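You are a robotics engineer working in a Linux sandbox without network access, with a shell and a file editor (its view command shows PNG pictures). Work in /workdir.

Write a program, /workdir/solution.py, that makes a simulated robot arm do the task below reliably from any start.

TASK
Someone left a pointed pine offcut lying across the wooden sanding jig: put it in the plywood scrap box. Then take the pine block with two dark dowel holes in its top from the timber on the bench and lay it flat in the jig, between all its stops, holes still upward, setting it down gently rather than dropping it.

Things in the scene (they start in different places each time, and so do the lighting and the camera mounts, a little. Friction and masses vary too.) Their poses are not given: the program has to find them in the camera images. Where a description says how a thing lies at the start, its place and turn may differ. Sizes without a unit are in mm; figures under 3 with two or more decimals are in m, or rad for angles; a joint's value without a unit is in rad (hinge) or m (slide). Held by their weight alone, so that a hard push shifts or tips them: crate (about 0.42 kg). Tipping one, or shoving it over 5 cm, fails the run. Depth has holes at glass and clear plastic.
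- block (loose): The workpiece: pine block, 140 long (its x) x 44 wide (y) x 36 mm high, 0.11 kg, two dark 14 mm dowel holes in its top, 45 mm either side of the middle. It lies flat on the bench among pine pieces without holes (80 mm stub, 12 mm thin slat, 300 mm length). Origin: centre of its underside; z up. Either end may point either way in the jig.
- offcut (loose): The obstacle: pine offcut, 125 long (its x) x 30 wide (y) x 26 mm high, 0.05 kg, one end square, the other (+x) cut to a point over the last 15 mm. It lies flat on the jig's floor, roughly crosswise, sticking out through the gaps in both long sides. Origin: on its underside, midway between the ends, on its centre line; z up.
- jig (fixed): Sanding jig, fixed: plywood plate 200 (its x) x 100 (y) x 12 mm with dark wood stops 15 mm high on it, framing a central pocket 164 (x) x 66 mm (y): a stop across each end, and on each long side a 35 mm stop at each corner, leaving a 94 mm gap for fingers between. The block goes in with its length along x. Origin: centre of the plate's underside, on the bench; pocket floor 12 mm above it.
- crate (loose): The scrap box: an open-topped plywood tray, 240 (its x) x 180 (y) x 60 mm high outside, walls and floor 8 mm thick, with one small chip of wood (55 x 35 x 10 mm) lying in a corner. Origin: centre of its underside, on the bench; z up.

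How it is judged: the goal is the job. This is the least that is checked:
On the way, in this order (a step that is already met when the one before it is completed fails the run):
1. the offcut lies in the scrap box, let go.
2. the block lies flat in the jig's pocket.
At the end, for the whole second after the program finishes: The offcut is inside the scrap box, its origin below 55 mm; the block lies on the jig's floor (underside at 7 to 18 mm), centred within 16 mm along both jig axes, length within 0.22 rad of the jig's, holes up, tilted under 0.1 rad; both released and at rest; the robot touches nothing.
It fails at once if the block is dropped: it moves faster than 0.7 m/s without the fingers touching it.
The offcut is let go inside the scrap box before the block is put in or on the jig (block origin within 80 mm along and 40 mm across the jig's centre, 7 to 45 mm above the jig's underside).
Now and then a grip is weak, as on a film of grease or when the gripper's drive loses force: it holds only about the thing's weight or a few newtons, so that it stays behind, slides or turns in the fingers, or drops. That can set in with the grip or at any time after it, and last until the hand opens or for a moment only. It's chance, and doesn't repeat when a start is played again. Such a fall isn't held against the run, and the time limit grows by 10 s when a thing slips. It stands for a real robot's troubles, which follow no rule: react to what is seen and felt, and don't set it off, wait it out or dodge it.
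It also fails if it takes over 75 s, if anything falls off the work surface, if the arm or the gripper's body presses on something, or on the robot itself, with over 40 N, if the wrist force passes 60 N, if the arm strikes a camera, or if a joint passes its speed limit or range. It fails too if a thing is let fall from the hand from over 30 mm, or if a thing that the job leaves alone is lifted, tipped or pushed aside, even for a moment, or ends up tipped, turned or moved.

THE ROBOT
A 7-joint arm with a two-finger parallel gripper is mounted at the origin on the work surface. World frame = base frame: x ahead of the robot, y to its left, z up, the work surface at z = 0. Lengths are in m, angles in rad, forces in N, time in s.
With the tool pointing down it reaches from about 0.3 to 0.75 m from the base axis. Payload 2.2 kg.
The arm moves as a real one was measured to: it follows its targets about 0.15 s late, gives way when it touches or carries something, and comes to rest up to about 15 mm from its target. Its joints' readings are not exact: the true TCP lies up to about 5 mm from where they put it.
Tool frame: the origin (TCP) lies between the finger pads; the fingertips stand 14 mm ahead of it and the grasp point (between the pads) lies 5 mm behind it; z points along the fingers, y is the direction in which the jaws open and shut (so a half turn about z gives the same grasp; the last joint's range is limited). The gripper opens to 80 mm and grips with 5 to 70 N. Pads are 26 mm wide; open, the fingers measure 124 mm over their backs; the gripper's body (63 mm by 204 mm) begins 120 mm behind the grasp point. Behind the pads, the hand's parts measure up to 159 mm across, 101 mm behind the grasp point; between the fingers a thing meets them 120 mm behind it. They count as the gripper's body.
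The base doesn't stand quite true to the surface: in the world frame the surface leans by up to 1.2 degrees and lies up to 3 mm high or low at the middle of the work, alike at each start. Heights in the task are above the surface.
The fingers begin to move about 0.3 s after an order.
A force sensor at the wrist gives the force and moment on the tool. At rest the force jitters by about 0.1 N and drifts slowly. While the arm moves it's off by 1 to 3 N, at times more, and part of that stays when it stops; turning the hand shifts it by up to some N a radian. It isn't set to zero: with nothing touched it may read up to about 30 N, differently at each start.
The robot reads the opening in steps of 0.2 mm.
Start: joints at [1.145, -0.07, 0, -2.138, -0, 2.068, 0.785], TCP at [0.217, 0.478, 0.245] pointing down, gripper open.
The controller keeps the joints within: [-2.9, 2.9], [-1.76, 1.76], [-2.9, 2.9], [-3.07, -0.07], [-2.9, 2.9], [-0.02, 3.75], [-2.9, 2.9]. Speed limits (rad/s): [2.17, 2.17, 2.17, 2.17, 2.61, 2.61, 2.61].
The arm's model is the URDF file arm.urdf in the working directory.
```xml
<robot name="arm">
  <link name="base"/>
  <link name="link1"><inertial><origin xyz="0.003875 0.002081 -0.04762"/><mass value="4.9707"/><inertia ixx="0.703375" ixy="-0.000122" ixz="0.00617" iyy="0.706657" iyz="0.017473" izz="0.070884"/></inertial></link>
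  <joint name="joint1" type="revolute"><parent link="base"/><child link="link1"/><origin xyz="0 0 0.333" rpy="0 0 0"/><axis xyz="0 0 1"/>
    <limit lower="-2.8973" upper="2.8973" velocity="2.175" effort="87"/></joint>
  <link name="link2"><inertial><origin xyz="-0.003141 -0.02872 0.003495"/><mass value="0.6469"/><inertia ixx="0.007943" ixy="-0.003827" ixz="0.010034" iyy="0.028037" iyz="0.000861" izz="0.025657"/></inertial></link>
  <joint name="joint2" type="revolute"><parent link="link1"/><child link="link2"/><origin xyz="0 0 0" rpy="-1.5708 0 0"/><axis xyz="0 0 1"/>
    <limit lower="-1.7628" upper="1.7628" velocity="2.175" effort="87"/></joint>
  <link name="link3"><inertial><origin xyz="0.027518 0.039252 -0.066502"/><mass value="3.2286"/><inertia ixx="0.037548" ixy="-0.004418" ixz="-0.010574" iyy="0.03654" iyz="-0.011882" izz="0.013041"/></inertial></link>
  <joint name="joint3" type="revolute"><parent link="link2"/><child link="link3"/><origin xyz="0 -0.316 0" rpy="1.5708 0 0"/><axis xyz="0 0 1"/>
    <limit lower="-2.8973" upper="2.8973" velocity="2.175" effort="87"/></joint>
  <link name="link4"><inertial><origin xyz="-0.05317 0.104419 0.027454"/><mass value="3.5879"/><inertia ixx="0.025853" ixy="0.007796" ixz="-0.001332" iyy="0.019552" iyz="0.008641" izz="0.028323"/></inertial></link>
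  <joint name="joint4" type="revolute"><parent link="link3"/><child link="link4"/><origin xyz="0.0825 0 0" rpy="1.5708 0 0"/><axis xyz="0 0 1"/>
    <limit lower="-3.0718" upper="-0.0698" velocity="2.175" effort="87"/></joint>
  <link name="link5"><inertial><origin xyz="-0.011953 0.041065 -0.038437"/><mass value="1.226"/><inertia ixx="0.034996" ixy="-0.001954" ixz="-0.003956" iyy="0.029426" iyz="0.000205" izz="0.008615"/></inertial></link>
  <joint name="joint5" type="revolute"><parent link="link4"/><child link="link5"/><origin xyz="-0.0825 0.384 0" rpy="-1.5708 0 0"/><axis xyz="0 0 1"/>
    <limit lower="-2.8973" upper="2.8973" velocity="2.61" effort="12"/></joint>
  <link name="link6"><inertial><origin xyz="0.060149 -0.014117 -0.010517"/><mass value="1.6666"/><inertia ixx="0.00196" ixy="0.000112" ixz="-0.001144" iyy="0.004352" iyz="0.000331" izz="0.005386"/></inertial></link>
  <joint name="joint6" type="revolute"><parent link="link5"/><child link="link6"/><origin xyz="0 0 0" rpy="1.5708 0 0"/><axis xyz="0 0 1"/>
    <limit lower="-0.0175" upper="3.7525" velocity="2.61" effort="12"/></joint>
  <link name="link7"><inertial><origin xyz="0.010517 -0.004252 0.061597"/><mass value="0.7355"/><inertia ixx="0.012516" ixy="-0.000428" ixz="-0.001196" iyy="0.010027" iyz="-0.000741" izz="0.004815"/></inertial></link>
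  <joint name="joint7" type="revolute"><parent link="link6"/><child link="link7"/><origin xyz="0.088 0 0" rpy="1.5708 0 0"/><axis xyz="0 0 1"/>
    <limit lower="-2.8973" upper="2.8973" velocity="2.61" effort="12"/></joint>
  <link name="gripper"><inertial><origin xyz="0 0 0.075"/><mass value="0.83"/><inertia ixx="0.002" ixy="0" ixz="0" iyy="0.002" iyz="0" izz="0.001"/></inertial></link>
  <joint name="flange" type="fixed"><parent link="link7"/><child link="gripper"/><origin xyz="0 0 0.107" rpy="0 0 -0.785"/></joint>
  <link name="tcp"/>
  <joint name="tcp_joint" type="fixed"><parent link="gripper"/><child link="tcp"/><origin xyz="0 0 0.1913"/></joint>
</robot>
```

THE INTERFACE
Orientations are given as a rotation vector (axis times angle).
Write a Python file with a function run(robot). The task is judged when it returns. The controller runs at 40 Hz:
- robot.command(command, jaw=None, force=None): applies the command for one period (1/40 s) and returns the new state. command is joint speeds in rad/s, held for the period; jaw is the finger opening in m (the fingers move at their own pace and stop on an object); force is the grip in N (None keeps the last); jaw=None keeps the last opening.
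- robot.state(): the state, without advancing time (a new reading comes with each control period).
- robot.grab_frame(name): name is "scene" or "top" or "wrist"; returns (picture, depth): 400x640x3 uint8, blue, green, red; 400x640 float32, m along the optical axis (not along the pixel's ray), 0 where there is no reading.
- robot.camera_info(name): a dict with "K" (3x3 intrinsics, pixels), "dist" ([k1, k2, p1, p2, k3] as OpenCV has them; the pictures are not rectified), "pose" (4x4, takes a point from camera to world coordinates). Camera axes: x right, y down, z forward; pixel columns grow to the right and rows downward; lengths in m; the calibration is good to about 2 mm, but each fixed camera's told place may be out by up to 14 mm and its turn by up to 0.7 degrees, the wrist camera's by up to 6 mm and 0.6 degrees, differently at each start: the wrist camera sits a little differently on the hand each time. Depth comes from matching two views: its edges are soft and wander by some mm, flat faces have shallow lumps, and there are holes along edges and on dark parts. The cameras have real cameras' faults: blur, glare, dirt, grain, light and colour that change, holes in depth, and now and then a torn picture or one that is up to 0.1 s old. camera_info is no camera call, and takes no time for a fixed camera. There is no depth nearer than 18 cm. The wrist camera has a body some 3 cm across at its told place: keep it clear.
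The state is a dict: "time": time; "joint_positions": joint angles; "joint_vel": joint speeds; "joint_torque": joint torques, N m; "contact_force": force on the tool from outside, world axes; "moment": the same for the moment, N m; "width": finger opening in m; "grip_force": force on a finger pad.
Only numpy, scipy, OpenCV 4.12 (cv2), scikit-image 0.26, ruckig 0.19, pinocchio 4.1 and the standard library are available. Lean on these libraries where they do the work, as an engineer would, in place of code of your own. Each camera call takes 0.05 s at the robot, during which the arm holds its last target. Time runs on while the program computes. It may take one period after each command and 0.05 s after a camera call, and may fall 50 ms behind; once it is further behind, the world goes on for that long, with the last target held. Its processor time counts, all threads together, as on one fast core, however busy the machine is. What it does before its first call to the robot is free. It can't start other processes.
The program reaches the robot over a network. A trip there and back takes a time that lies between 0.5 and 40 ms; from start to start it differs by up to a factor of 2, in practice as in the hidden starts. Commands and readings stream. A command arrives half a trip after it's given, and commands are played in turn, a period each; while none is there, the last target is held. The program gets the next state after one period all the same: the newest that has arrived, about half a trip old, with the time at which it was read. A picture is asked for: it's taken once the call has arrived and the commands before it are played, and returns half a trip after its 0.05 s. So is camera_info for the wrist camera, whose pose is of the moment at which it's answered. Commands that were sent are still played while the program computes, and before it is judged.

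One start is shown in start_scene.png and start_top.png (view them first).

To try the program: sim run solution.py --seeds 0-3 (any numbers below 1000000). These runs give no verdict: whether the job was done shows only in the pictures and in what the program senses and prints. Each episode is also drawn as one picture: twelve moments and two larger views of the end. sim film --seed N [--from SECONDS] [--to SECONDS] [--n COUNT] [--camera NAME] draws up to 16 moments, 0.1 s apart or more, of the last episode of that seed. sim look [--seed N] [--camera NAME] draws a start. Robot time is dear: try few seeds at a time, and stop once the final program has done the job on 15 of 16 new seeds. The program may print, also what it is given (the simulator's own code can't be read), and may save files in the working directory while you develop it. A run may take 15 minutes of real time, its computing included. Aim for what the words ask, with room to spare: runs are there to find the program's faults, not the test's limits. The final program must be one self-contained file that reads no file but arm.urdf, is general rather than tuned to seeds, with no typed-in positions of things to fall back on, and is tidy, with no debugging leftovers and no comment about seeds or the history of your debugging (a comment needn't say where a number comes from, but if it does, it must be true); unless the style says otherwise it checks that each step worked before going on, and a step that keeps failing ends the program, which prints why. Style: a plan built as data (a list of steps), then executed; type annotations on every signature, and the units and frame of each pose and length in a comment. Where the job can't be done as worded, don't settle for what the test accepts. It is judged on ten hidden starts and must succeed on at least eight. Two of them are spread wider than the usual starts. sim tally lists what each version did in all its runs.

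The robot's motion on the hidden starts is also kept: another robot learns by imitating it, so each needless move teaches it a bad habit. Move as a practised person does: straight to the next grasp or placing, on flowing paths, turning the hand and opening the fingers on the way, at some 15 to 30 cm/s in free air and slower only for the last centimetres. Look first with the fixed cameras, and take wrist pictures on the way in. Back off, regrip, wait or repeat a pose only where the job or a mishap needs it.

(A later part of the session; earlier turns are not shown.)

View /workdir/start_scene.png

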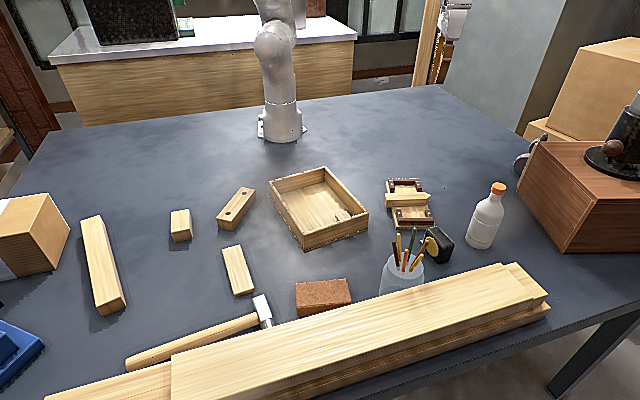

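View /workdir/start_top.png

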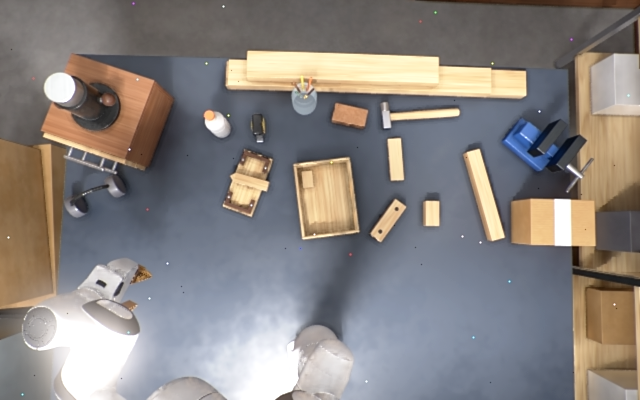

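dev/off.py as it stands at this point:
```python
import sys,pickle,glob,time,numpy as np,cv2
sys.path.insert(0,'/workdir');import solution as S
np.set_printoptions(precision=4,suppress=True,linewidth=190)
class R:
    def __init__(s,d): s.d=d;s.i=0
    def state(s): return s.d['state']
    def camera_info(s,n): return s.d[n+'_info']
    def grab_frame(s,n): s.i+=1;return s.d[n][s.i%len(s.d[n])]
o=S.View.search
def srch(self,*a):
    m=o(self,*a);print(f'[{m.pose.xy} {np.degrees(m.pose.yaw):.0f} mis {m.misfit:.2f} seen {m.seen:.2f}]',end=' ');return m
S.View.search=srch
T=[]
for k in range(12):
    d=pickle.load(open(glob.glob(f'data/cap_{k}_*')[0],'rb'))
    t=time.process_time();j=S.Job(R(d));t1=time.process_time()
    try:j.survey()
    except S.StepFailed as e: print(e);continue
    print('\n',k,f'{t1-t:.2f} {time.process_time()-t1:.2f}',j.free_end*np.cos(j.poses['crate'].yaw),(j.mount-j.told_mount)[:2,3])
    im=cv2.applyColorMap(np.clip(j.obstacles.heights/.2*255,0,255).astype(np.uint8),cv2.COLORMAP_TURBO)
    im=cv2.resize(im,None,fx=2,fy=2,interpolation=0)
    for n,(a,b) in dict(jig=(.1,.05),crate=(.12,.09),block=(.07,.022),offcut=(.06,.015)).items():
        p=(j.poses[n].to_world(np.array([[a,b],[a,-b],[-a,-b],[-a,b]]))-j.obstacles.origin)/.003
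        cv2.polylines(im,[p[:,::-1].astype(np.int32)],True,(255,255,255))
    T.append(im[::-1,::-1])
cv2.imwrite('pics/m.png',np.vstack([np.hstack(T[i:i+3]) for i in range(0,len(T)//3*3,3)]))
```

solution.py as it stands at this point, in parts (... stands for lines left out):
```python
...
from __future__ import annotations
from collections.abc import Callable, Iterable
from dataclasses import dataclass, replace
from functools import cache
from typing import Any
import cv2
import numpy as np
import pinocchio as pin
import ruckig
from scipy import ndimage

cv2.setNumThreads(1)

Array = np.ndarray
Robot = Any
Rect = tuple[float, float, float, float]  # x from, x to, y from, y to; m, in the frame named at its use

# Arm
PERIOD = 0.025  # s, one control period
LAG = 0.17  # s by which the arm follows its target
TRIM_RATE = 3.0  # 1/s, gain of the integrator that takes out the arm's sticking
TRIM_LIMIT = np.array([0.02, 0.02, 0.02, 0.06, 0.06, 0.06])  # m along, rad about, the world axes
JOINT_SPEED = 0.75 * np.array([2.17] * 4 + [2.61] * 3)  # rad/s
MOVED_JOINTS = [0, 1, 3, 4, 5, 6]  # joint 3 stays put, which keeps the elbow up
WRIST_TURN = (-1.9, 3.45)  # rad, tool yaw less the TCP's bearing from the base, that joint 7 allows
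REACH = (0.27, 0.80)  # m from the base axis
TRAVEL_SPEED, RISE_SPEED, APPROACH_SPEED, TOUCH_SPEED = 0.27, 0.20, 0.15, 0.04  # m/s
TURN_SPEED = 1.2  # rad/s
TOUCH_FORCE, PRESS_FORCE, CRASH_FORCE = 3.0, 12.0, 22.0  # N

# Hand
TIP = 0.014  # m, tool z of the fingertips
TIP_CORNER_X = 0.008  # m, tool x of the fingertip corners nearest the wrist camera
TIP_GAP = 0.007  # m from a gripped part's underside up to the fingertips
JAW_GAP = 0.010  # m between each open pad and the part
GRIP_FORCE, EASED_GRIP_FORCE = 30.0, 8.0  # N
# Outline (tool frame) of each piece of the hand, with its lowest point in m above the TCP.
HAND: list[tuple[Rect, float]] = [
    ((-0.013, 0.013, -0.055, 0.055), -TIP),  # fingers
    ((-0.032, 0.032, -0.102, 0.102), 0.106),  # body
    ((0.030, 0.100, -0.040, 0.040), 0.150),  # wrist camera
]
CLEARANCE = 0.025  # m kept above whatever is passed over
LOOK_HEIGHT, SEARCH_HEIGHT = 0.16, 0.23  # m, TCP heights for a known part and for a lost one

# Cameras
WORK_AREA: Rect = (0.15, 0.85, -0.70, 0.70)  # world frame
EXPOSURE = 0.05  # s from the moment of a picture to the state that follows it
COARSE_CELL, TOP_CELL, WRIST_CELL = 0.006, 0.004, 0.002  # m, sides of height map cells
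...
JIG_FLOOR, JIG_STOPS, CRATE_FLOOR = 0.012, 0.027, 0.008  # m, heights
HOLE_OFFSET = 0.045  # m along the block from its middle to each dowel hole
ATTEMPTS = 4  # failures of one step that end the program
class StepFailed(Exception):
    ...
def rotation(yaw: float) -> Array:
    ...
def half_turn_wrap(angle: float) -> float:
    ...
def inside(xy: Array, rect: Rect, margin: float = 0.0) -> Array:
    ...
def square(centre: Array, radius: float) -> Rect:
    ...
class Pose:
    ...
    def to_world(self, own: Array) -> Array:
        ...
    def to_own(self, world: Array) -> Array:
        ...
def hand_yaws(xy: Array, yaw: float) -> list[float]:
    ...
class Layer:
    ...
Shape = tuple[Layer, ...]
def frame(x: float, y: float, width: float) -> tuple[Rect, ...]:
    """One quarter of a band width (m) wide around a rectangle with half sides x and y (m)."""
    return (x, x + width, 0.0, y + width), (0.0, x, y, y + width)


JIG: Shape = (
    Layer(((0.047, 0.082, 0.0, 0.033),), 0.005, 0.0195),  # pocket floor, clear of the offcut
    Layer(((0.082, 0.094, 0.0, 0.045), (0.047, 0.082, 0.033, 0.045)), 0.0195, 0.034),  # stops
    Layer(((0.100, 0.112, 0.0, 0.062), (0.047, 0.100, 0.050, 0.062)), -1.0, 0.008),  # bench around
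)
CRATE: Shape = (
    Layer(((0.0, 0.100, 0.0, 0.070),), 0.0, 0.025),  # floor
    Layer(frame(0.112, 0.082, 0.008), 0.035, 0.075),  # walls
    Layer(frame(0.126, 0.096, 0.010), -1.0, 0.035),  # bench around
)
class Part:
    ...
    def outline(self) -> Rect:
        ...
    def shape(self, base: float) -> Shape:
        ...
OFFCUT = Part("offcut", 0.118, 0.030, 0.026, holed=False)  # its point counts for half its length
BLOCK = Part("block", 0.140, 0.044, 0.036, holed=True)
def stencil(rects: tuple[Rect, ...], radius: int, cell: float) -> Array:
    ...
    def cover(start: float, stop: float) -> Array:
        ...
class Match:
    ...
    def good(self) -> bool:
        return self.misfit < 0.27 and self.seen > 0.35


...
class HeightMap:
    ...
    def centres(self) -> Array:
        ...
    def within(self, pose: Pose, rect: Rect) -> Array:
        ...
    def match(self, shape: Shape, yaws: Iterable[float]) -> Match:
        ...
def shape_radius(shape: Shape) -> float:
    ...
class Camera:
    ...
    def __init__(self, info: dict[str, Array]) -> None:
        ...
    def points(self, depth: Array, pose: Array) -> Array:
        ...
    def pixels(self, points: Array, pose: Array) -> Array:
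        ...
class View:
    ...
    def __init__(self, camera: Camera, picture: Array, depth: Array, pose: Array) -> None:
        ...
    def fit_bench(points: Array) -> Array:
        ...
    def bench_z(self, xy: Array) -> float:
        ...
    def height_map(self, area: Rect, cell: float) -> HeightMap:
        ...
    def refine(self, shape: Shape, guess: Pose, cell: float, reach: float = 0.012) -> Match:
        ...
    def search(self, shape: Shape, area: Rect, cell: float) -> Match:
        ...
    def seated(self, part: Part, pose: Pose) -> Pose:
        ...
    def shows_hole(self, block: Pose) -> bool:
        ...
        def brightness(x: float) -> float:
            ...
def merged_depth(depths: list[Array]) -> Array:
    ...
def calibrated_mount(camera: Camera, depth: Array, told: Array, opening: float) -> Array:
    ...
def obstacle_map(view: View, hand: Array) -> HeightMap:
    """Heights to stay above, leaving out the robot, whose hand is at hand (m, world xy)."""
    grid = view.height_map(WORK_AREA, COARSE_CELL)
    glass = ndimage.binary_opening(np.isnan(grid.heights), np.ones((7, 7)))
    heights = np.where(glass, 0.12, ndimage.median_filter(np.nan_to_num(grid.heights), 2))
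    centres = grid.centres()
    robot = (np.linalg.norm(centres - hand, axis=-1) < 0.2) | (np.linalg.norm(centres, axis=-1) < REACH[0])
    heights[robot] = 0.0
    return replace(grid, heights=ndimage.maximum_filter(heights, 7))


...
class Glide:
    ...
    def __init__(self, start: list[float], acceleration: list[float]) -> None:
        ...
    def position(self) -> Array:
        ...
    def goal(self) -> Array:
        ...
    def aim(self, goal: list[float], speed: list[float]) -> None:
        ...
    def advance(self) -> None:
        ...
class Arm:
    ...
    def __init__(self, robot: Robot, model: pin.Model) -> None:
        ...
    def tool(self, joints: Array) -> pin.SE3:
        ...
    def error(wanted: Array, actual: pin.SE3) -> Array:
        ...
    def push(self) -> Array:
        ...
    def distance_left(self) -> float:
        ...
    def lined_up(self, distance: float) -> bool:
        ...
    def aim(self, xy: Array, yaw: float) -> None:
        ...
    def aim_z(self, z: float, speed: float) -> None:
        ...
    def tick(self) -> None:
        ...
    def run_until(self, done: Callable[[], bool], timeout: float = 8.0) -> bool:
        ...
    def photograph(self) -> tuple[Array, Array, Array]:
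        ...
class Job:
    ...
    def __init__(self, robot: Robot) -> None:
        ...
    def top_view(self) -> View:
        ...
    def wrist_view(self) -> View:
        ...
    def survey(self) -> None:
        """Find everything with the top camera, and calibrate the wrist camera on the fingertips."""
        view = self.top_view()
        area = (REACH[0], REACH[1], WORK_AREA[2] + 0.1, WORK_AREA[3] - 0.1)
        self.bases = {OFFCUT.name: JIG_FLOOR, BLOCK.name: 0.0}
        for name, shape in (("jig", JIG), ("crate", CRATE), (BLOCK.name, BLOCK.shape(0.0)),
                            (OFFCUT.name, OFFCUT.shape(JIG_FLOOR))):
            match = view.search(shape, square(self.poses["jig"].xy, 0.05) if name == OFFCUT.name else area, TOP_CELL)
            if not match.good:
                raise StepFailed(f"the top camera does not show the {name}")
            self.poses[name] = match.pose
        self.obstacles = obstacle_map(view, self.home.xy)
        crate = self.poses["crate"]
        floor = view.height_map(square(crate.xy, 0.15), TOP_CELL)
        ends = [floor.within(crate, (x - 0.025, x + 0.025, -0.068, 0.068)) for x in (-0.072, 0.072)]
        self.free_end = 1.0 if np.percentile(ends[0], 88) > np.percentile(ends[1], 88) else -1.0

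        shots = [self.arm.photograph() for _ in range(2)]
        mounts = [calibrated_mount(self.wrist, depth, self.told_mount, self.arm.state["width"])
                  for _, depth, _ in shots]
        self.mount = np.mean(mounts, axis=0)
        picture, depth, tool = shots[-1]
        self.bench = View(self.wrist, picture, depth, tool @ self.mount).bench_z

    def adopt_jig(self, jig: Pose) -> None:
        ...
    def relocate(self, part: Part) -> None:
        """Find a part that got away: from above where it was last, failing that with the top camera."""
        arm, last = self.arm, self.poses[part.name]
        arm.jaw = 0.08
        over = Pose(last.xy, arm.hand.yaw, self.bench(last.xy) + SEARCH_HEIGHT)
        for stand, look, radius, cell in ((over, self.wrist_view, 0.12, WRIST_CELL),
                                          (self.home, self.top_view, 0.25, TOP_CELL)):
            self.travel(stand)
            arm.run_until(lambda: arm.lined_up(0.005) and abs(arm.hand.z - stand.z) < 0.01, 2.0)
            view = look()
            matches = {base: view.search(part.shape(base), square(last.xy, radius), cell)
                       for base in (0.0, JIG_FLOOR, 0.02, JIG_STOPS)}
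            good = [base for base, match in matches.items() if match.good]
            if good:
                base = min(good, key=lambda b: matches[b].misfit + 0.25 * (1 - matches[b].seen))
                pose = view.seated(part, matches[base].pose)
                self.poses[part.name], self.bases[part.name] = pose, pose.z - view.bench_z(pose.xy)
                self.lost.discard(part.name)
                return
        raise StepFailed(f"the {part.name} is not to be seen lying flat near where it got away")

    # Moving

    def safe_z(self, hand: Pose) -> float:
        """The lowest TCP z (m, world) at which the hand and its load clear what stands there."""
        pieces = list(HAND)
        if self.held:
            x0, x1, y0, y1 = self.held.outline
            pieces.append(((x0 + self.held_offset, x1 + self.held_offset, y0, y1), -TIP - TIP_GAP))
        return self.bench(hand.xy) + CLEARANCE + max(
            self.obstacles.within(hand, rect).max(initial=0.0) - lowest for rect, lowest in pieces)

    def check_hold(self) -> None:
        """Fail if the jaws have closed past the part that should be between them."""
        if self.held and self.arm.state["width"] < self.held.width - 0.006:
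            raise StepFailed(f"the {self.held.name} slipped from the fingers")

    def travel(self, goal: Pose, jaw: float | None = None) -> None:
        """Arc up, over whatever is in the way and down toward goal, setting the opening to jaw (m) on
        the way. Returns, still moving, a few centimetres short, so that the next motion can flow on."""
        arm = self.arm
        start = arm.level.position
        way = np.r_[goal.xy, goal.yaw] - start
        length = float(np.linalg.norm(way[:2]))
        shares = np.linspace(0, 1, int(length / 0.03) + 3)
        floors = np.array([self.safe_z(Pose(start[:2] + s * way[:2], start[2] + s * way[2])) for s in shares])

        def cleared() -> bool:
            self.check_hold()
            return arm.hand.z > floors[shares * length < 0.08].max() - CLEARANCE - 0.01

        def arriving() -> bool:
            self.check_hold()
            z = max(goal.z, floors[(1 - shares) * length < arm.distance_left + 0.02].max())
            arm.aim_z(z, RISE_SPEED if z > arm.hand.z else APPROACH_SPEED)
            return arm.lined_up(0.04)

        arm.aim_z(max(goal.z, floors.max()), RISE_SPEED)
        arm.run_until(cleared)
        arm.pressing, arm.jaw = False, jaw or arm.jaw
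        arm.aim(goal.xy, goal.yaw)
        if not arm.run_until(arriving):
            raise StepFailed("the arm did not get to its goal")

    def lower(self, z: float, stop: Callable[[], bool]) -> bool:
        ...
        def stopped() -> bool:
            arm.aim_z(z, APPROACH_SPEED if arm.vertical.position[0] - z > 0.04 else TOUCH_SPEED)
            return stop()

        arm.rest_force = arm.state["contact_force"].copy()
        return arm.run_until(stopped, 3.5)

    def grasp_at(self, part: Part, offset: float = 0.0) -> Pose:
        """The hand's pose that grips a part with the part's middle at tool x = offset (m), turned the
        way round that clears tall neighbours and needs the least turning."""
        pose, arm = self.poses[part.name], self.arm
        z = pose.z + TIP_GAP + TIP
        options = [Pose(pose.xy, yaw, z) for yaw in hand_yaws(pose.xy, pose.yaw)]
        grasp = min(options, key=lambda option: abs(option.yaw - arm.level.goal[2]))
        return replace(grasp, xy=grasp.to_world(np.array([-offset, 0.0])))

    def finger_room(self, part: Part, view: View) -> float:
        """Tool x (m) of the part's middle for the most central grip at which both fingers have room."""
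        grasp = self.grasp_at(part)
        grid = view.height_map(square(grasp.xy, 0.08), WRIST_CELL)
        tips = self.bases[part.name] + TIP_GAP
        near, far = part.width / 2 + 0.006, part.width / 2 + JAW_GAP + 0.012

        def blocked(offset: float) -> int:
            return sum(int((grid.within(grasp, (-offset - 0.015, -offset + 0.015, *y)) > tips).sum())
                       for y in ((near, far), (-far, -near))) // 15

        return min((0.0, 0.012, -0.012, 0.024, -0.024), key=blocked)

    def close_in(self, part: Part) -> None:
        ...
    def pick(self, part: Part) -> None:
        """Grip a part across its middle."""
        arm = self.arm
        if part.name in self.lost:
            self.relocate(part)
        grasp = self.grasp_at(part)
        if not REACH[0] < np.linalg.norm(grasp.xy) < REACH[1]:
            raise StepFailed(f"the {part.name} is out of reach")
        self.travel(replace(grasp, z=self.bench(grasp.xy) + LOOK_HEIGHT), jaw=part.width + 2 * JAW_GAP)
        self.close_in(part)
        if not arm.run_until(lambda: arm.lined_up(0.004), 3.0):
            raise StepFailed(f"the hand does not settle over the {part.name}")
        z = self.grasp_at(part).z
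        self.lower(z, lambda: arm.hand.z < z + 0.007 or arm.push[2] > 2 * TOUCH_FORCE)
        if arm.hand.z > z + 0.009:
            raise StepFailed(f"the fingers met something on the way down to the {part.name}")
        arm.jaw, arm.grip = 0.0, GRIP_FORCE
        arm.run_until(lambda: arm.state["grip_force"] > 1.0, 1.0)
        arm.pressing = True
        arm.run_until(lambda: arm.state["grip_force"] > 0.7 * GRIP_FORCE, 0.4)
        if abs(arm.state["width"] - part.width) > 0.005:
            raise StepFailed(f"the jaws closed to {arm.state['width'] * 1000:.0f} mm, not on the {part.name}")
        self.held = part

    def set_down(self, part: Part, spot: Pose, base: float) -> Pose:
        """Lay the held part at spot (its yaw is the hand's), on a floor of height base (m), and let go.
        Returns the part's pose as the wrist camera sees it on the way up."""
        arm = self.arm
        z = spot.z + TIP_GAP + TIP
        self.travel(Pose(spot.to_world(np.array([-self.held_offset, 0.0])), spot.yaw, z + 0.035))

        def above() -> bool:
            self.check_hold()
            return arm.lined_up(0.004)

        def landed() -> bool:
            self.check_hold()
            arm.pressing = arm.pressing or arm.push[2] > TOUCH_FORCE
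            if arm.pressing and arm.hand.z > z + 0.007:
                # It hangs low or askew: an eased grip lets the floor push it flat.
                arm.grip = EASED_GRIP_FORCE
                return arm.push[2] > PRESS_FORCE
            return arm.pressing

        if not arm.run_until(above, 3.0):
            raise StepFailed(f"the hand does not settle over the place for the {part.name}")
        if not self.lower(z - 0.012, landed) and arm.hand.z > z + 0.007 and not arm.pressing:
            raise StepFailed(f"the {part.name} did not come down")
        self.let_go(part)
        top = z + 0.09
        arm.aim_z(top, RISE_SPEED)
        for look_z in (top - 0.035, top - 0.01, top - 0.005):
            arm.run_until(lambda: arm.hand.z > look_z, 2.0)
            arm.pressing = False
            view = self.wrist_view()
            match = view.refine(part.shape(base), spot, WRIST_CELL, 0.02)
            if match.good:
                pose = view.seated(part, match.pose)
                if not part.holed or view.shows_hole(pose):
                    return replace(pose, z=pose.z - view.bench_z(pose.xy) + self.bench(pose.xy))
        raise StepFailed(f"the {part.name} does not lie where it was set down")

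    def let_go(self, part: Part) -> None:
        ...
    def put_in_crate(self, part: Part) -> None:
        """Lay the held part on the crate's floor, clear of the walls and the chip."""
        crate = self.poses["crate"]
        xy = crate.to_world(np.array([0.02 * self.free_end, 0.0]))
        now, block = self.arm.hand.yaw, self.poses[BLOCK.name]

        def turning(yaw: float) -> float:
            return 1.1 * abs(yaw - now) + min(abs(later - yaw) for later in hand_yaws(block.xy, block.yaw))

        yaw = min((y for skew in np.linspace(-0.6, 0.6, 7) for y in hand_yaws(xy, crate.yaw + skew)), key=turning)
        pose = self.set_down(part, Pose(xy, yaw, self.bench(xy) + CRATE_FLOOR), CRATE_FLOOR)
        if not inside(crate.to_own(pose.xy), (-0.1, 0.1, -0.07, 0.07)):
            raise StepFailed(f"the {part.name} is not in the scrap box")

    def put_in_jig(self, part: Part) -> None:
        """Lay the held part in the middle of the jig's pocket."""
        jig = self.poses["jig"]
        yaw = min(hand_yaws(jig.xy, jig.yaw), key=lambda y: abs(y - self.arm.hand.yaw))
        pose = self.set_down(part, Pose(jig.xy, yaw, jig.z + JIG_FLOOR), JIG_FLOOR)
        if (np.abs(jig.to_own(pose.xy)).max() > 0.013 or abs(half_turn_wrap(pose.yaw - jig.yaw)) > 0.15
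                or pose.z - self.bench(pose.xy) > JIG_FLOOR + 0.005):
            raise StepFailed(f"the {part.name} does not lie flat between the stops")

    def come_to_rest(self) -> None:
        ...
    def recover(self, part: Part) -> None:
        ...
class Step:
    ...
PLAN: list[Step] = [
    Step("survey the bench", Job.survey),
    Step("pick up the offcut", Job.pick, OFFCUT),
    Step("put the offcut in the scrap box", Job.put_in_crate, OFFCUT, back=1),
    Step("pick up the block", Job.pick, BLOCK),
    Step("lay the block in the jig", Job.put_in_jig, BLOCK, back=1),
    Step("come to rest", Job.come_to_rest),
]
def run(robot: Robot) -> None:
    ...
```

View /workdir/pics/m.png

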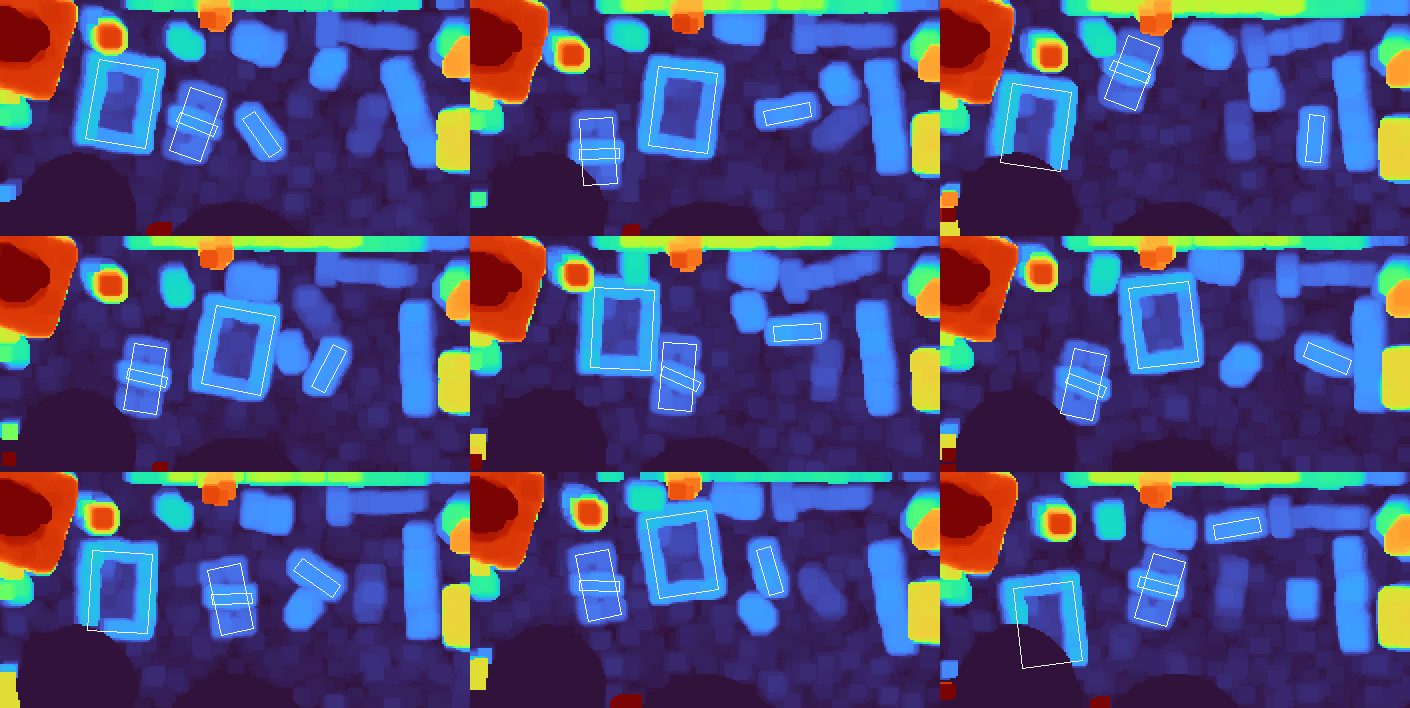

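```bash
cd /workdir; python3 - <<'E'
s=open('solution.py').read()
def rep(a,b):
    global s
    assert s.count(a)==1,a
    s=s.replace(a,b)
rep("heights[robot] = 0.0","heights[robot & (heights > 0.09)] = 0.0")
rep("Layer(((0.100, 0.112, 0.0, 0.062), (0.047, 0.100, 0.050, 0.062)), -1.0, 0.008)","Layer(((0.102, 0.114, 0.0, 0.064), (0.047, 0.102, 0.052, 0.064)), -1.0, 0.009)")
rep("self.misfit < 0.27 and","self.misfit < 0.3 and")
rep('''        pieces = list(HAND)
''','''        pieces = [FINGERS, *HAND]
''')
rep('''# Outline (tool frame) of each piece of the hand, with its lowest point in m above the TCP.
HAND: list[tuple[Rect, float]] = [
    ((-0.013, 0.013, -0.055, 0.055), -TIP),  # fingers
''','''FINGERS: Piece = ((-0.013, 0.013, -0.055, 0.055), -TIP)
HAND: list[Piece] = [
''')
rep('''at its use
''','''at its use
Piece = tuple[Rect, float]  # outline in the tool frame, and its lowest point in m above the TCP
''')
a=s.index("    def safe_z(");b=s.index("    def check_hold")
s=s[:a]+'''    def safe_z(self, hand: Pose, pieces: list[Piece]) -> float:
        """The lowest TCP z (m, world) at which the pieces clear what stands under them."""
        return self.bench(hand.xy) + CLEARANCE + max(
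            self.obstacles.within(hand, rect).max(initial=0.0) - lowest for rect, lowest in pieces)

    def effort(self, hand: Pose) -> float:
        """Cost (rad) of a hand pose: the turn to it, plus a penalty for crowding tall neighbours."""
        return abs(hand.yaw - self.arm.level.goal[2]) + 100 * max(self.safe_z(hand, HAND) - hand.z, 0.0)

'''+s[b:]
rep('''    def travel(self, goal: Pose, jaw: float | None = None) -> None:
        """Arc up, over whatever is in the way and down toward goal, setting the opening to jaw (m) on
        the way. Returns, still moving, a few centimetres short, so that the next motion can flow on."""
        arm = self.arm
''','''    def travel(self, goal: Pose, within: float, jaw: float | None = None) -> None:
        """Arc up, over whatever is in the way and down toward goal, setting the opening to jaw (m) on
        the way. Returns, still moving, when within (m) of the vertical through goal."""
        arm = self.arm
        pieces = [FINGERS, *HAND]
        if self.held:
            x0, x1, y0, y1 = self.held.outline
            pieces.append(((x0 + self.held_offset, x1 + self.held_offset, y0, y1), -TIP - TIP_GAP))
''')
rep("int(length / 0.03) + 3","int(length / 0.02) + 3")
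rep("start[2] + s * way[2])) for s in shares])","start[2] + s * way[2]), pieces)\n                           for s in shares])")
rep("< arm.distance_left + 0.02]","<= arm.distance_left]")
rep("return arm.lined_up(0.04)","return arm.lined_up(within)")
rep('''            self.travel(stand)
            arm.run_until(lambda: arm.lined_up(0.005) and abs(arm.hand.z - stand.z) < 0.01, 2.0)''','''            self.travel(stand, 0.01)
            arm.run_until(lambda: abs(arm.hand.z - arm.vertical.goal[0]) < 0.015, 2.0)''')
rep("LOOK_HEIGHT), jaw","LOOK_HEIGHT), 0.02, jaw")
rep("spot.yaw, z + 0.035))","spot.yaw, z + 0.035), 0.004)")
rep('''        def above() -> bool:
            self.check_hold()
            return arm.lined_up(0.004)

''','')
rep('''        if not arm.run_until(above, 3.0):
            raise StepFailed(f"the hand does not settle over the place for the {part.name}")
''','')
a=s.index("    def grasp_at(");b=s.index("    def finger_room")
s=s[:a]+'''    def grasp_at(self, part: Part, offset: float = 0.0) -> Pose:
        """The hand's pose that grips a part with the part's middle at tool x = offset (m)."""
        pose = self.poses[part.name]
        z = self.bench(pose.xy) + self.bases[part.name] + TIP_GAP + TIP
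        grasp = min((Pose(pose.xy, yaw, z) for yaw in hand_yaws(pose.xy, pose.yaw)), key=self.effort)
        return replace(grasp, xy=grasp.to_world(np.array([-offset, 0.0])))

'''+s[b:]
rep("z = self.grasp_at(part).z","z = self.poses[part.name].z + TIP_GAP + TIP")
a=s.index("        crate = self.poses[\"crate\"]\n        xy =");b=s.index("        if not inside(crate.to_own")
s=s[:a]+'''        crate, block = self.poses["crate"], self.poses[BLOCK.name]
        xy = crate.to_world(np.array([0.02 * self.free_end, 0.0]))
        spots = [Pose(xy, yaw, self.bench(xy) + CRATE_FLOOR)
                 for skew in np.linspace(-0.6, 0.6, 7) for yaw in hand_yaws(xy, crate.yaw + skew)]

        def cost(spot: Pose) -> float:
            next_turn = min(abs(yaw - spot.yaw) for yaw in hand_yaws(block.xy, block.yaw))
            return self.effort(replace(spot, z=spot.z + TIP_GAP + TIP)) + 0.9 * next_turn

        pose = self.set_down(part, min(spots, key=cost), CRATE_FLOOR)
'''+s[b:]
rep('''        yaw = min(hand_yaws(jig.xy, jig.yaw), key=lambda y: abs(y - self.arm.hand.yaw))
        pose = self.set_down(part, Pose(jig.xy, yaw, jig.z + JIG_FLOOR), JIG_FLOOR)
''','''        spots = [Pose(jig.xy, yaw, jig.z + JIG_FLOOR) for yaw in hand_yaws(jig.xy, jig.yaw)]
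        spot = min(spots, key=lambda s: self.effort(replace(s, z=s.z + TIP_GAP + TIP)))
        pose = self.set_down(part, spot, JIG_FLOOR)
''')
open('solution.py','w').write(s)
E
cat > dev/wrap.py <<'E'
import sys,pickle,glob,time,os,numpy as np
sys.path.insert(0,'/workdir');import solution as S
np.set_printoptions(precision=4,suppress=True,linewidth=190)
LOG=[];VIEWS=[];EV=[];J={}
def now(): return J['j'].arm.state['time']
def ev(s): EV.append(f'{now():.2f} {s}')
oi=S.Job.__init__
def init(self,r): oi(self,r);J['j']=self
S.Job.__init__=init
ot=S.Arm.tick
def tick(a):
    ot(a);s=a.state
    LOG.append(np.r_[s['time'],a.level.position,a.vertical.position,a.hand.xy,a.hand.yaw,a.hand.z,a.push,s['width'],s['grip_force'],a.pressing,a.trim])
S.Arm.tick=tick
orf=S.View.refine
def rf(v,shape,g,cell,*a):
    m=orf(v,shape,g,cell,*a)
    n='jig' if shape is S.JIG else 'crate' if shape is S.CRATE else 'block' if shape[0].rects[0][1]>.065 else 'offcut'
    h=J['j'].arm.hand
    ev(f'{n} c{cell} {m.pose.xy*1e3} yaw {np.degrees(m.pose.yaw):.1f} d {(m.pose.xy-g.xy)*1e3} mis {m.misfit:.2f} seen {m.seen:.2f} bench {v.bench_z(m.pose.xy)*1e3:.1f} handz {h.z:.3f}');return m
S.View.refine=rf
ov=S.View.__init__
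def vi(v,c,p,d,pose): ov(v,c,p,d,pose);VIEWS.append((now(),c.matrix,c.distortion,p,d,pose))
S.View.__init__=vi
ol=S.Job.let_go
def lg(j,p):
    ev(f'letgo {p.name} z-bench {(j.arm.hand.z-j.bench(j.arm.hand.xy))*1e3:.1f} push {j.arm.push} xyerr {j.arm.distance_left*1e3:.1f}');ol(j,p)
S.Job.let_go=lg
op=S.Job.set_down
def sd(j,p,spot,b):
    ev(f'held w {j.arm.state["width"]*1e3:.1f} off {j.held_offset} z-under {(j.arm.hand.z-j.poses[p.name].z)*1e3:.1f} xyerr {j.arm.distance_left*1e3:.1f}')
    r=op(j,p,spot,b);ev(f'RESULT {p.name} {spot.to_own(r.xy)*1e3} yaw {S.half_turn_wrap(r.yaw-spot.yaw):.3f} h {(r.z-j.bench(r.xy))*1e3:.1f}');return r
S.Job.set_down=sd
def run(robot):
    try: S.run(robot)
    finally:
        k=len(glob.glob('/workdir/data/run_*.pkl'));f=f'/workdir/data/run_{k}_{os.getpid()}.pkl'
        pickle.dump(dict(log=np.array(LOG),views=VIEWS,ev=EV),open(f,'wb'));print(f,(J['j'].mount-J['j'].told_mount)[:2,3])
        print('\n'.join(e for e in EV if 'c0.004' not in e or float(e.split()[0])>1))
E
OMP_NUM_THREADS=1 python3 dev/off.py | grep -o 'mis [0-9.]*' | paste - - - - ; sim run dev/wrap.py --seeds 1
```

```text
mis 0.26	mis 0.07	mis 0.07	mis 0.09
mis 0.16	mis 0.05	mis 0.07	mis 0.11
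mis 0.17	mis 0.12	mis 0.10	mis 0.08
mis 0.17	mis 0.07	mis 0.06	mis 0.11
mis 0.16	mis 0.11	mis 0.06	mis 0.11
mis 0.17	mis 0.07	mis 0.07	mis 0.13
mis 0.15	mis 0.09	mis 0.07	mis 0.11
mis 0.15	mis 0.06	mis 0.07	mis 0.10
mis 0.14	mis 0.11	mis 0.07	mis 0.11
mis 0.17	mis 0.14	mis 0.07	mis 0.12
mis 0.19	mis 0.07	mis 0.07	mis 0.11
mis 0.17	mis 0.09	mis 0.09	mis 0.11
seed 1: stopped at 7.39 s: the program stopped with an error, or used up its computing time (7.39 s, 0.14 s of it while the program computed)
  peaks (forces smoothed over 0.04 s; joint_speed as a share of its limit): {'wrist_N': 17.48, 'joint_speed': 0.61}
  printed:
    Traceback (most recent call last):
      File "/workdir/solution.py", line 848, in run
        step.action(job, *([step.part] if step.part else []))
        ~~~~~~~~~~~^^^^^^^^^^^^^^^^^^^^^^^^^^^^^^^^^^^^^^^^^^
      File "/workdir/solution.py", line 789, in put_in_crate
        pose = self.set_down(part, min(spots, key=cost), CRATE_FLOOR)
      File "/workdir/dev/wrap.py", line 32, in sd
        r=op(j,p,spot,b);ev(f'RESULT {p.name} {spot.to_own(r.xy)*1e3} yaw {S.half_turn_wrap(r.yaw-spot.yaw):.3f} h {(r.z-j.bench(r.xy))*1e3:.1f}');return r
      File "/workdir/solution.py", line 752, in set_down
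        if not self.lower(z - 0.012, landed) and arm.hand.z > z + 0.007 and not arm.pressing:
               ~~~~~~~~~~^^^^^^^^^^^^^^^^^^^
      File "/workdir/solution.py", line 656, in lower
        return arm.run_until(stopped, 3.5)
               ~~~~~~~~~~~~~^^^^^^^^^^^^^^
      File "/workdir/solution.py", line 499, in run_until
        raise StepFailed("the hand ran into something")
    solution.StepFailed: the hand ran into something
    
    During handling of the above exception, another exception occurred:
    
    Traceback (most recent call last):
      File "/workdir/dev/wrap.py", line 35, in run
        try: S.run(robot)
             ~~~~~^^^^^^^
      File "/workdir/solution.py", line 854, in run
        job.recover(step.part)
        ~~~~~~~~~~~^^^^^^^^^^^
      File "/workdir/solution.py", line 814, in recover
        self.lower(self.bench(arm.hand.xy) + TIP_GAP + TIP, lambda: arm.push[2] > TOUCH_FORCE)
        ~~~~~~~~~~^^^^^^^^^^^^^^^^^^^^^^^^^^^^^^^^^^^^^^^^^^^^^^^^^^^^^^^^^^^^^^^^^^^^^^^^^^^^
      File "/workdir/solution.py", line 656, in lower
        return arm.run_until(stopped, 3.5)
               ~~~~~~~~~~~~~^^^^^^^^^^^^^^
      File "/workdir/solution.py", line 499, in run_until
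        raise StepFailed("the hand ran into something")
    solution.StepFailed: the hand ran into something
    7.4 s: could not put the offcut in the scrap box: the hand ran into something
    /workdir/data/run_0_6812.pkl [0.0022 0.0041]
    1.86 offcut c0.002 [353.4414 417.422 ] yaw 104.1 d [  9.3009 -11.945 ] mis 0.07 seen 0.52 bench 7.6 handz 0.147
    1.93 jig c0.002 [363.9707 413.1131] yaw 22.0 d [ 11.1196 -20.0491] mis 0.05 seen 0.76 bench 7.4 handz 0.132
    2.11 offcut c0.002 [351.014  416.9932] yaw 100.3 d [-2.4274 -0.4288] mis 0.07 seen 0.49 bench 6.6 handz 0.107
    2.19 jig c0.002 [364.2259 412.9413] yaw 21.8 d [ 0.2551 -0.1719] mis 0.04 seen 0.68 bench 6.4 handz 0.097
    4.47 held w 28.4 off 0.012 z-under 21.9 xyerr 3.3
seed 1 drawn, picture: /workdir/pics/film_14_1.png
1 run
```

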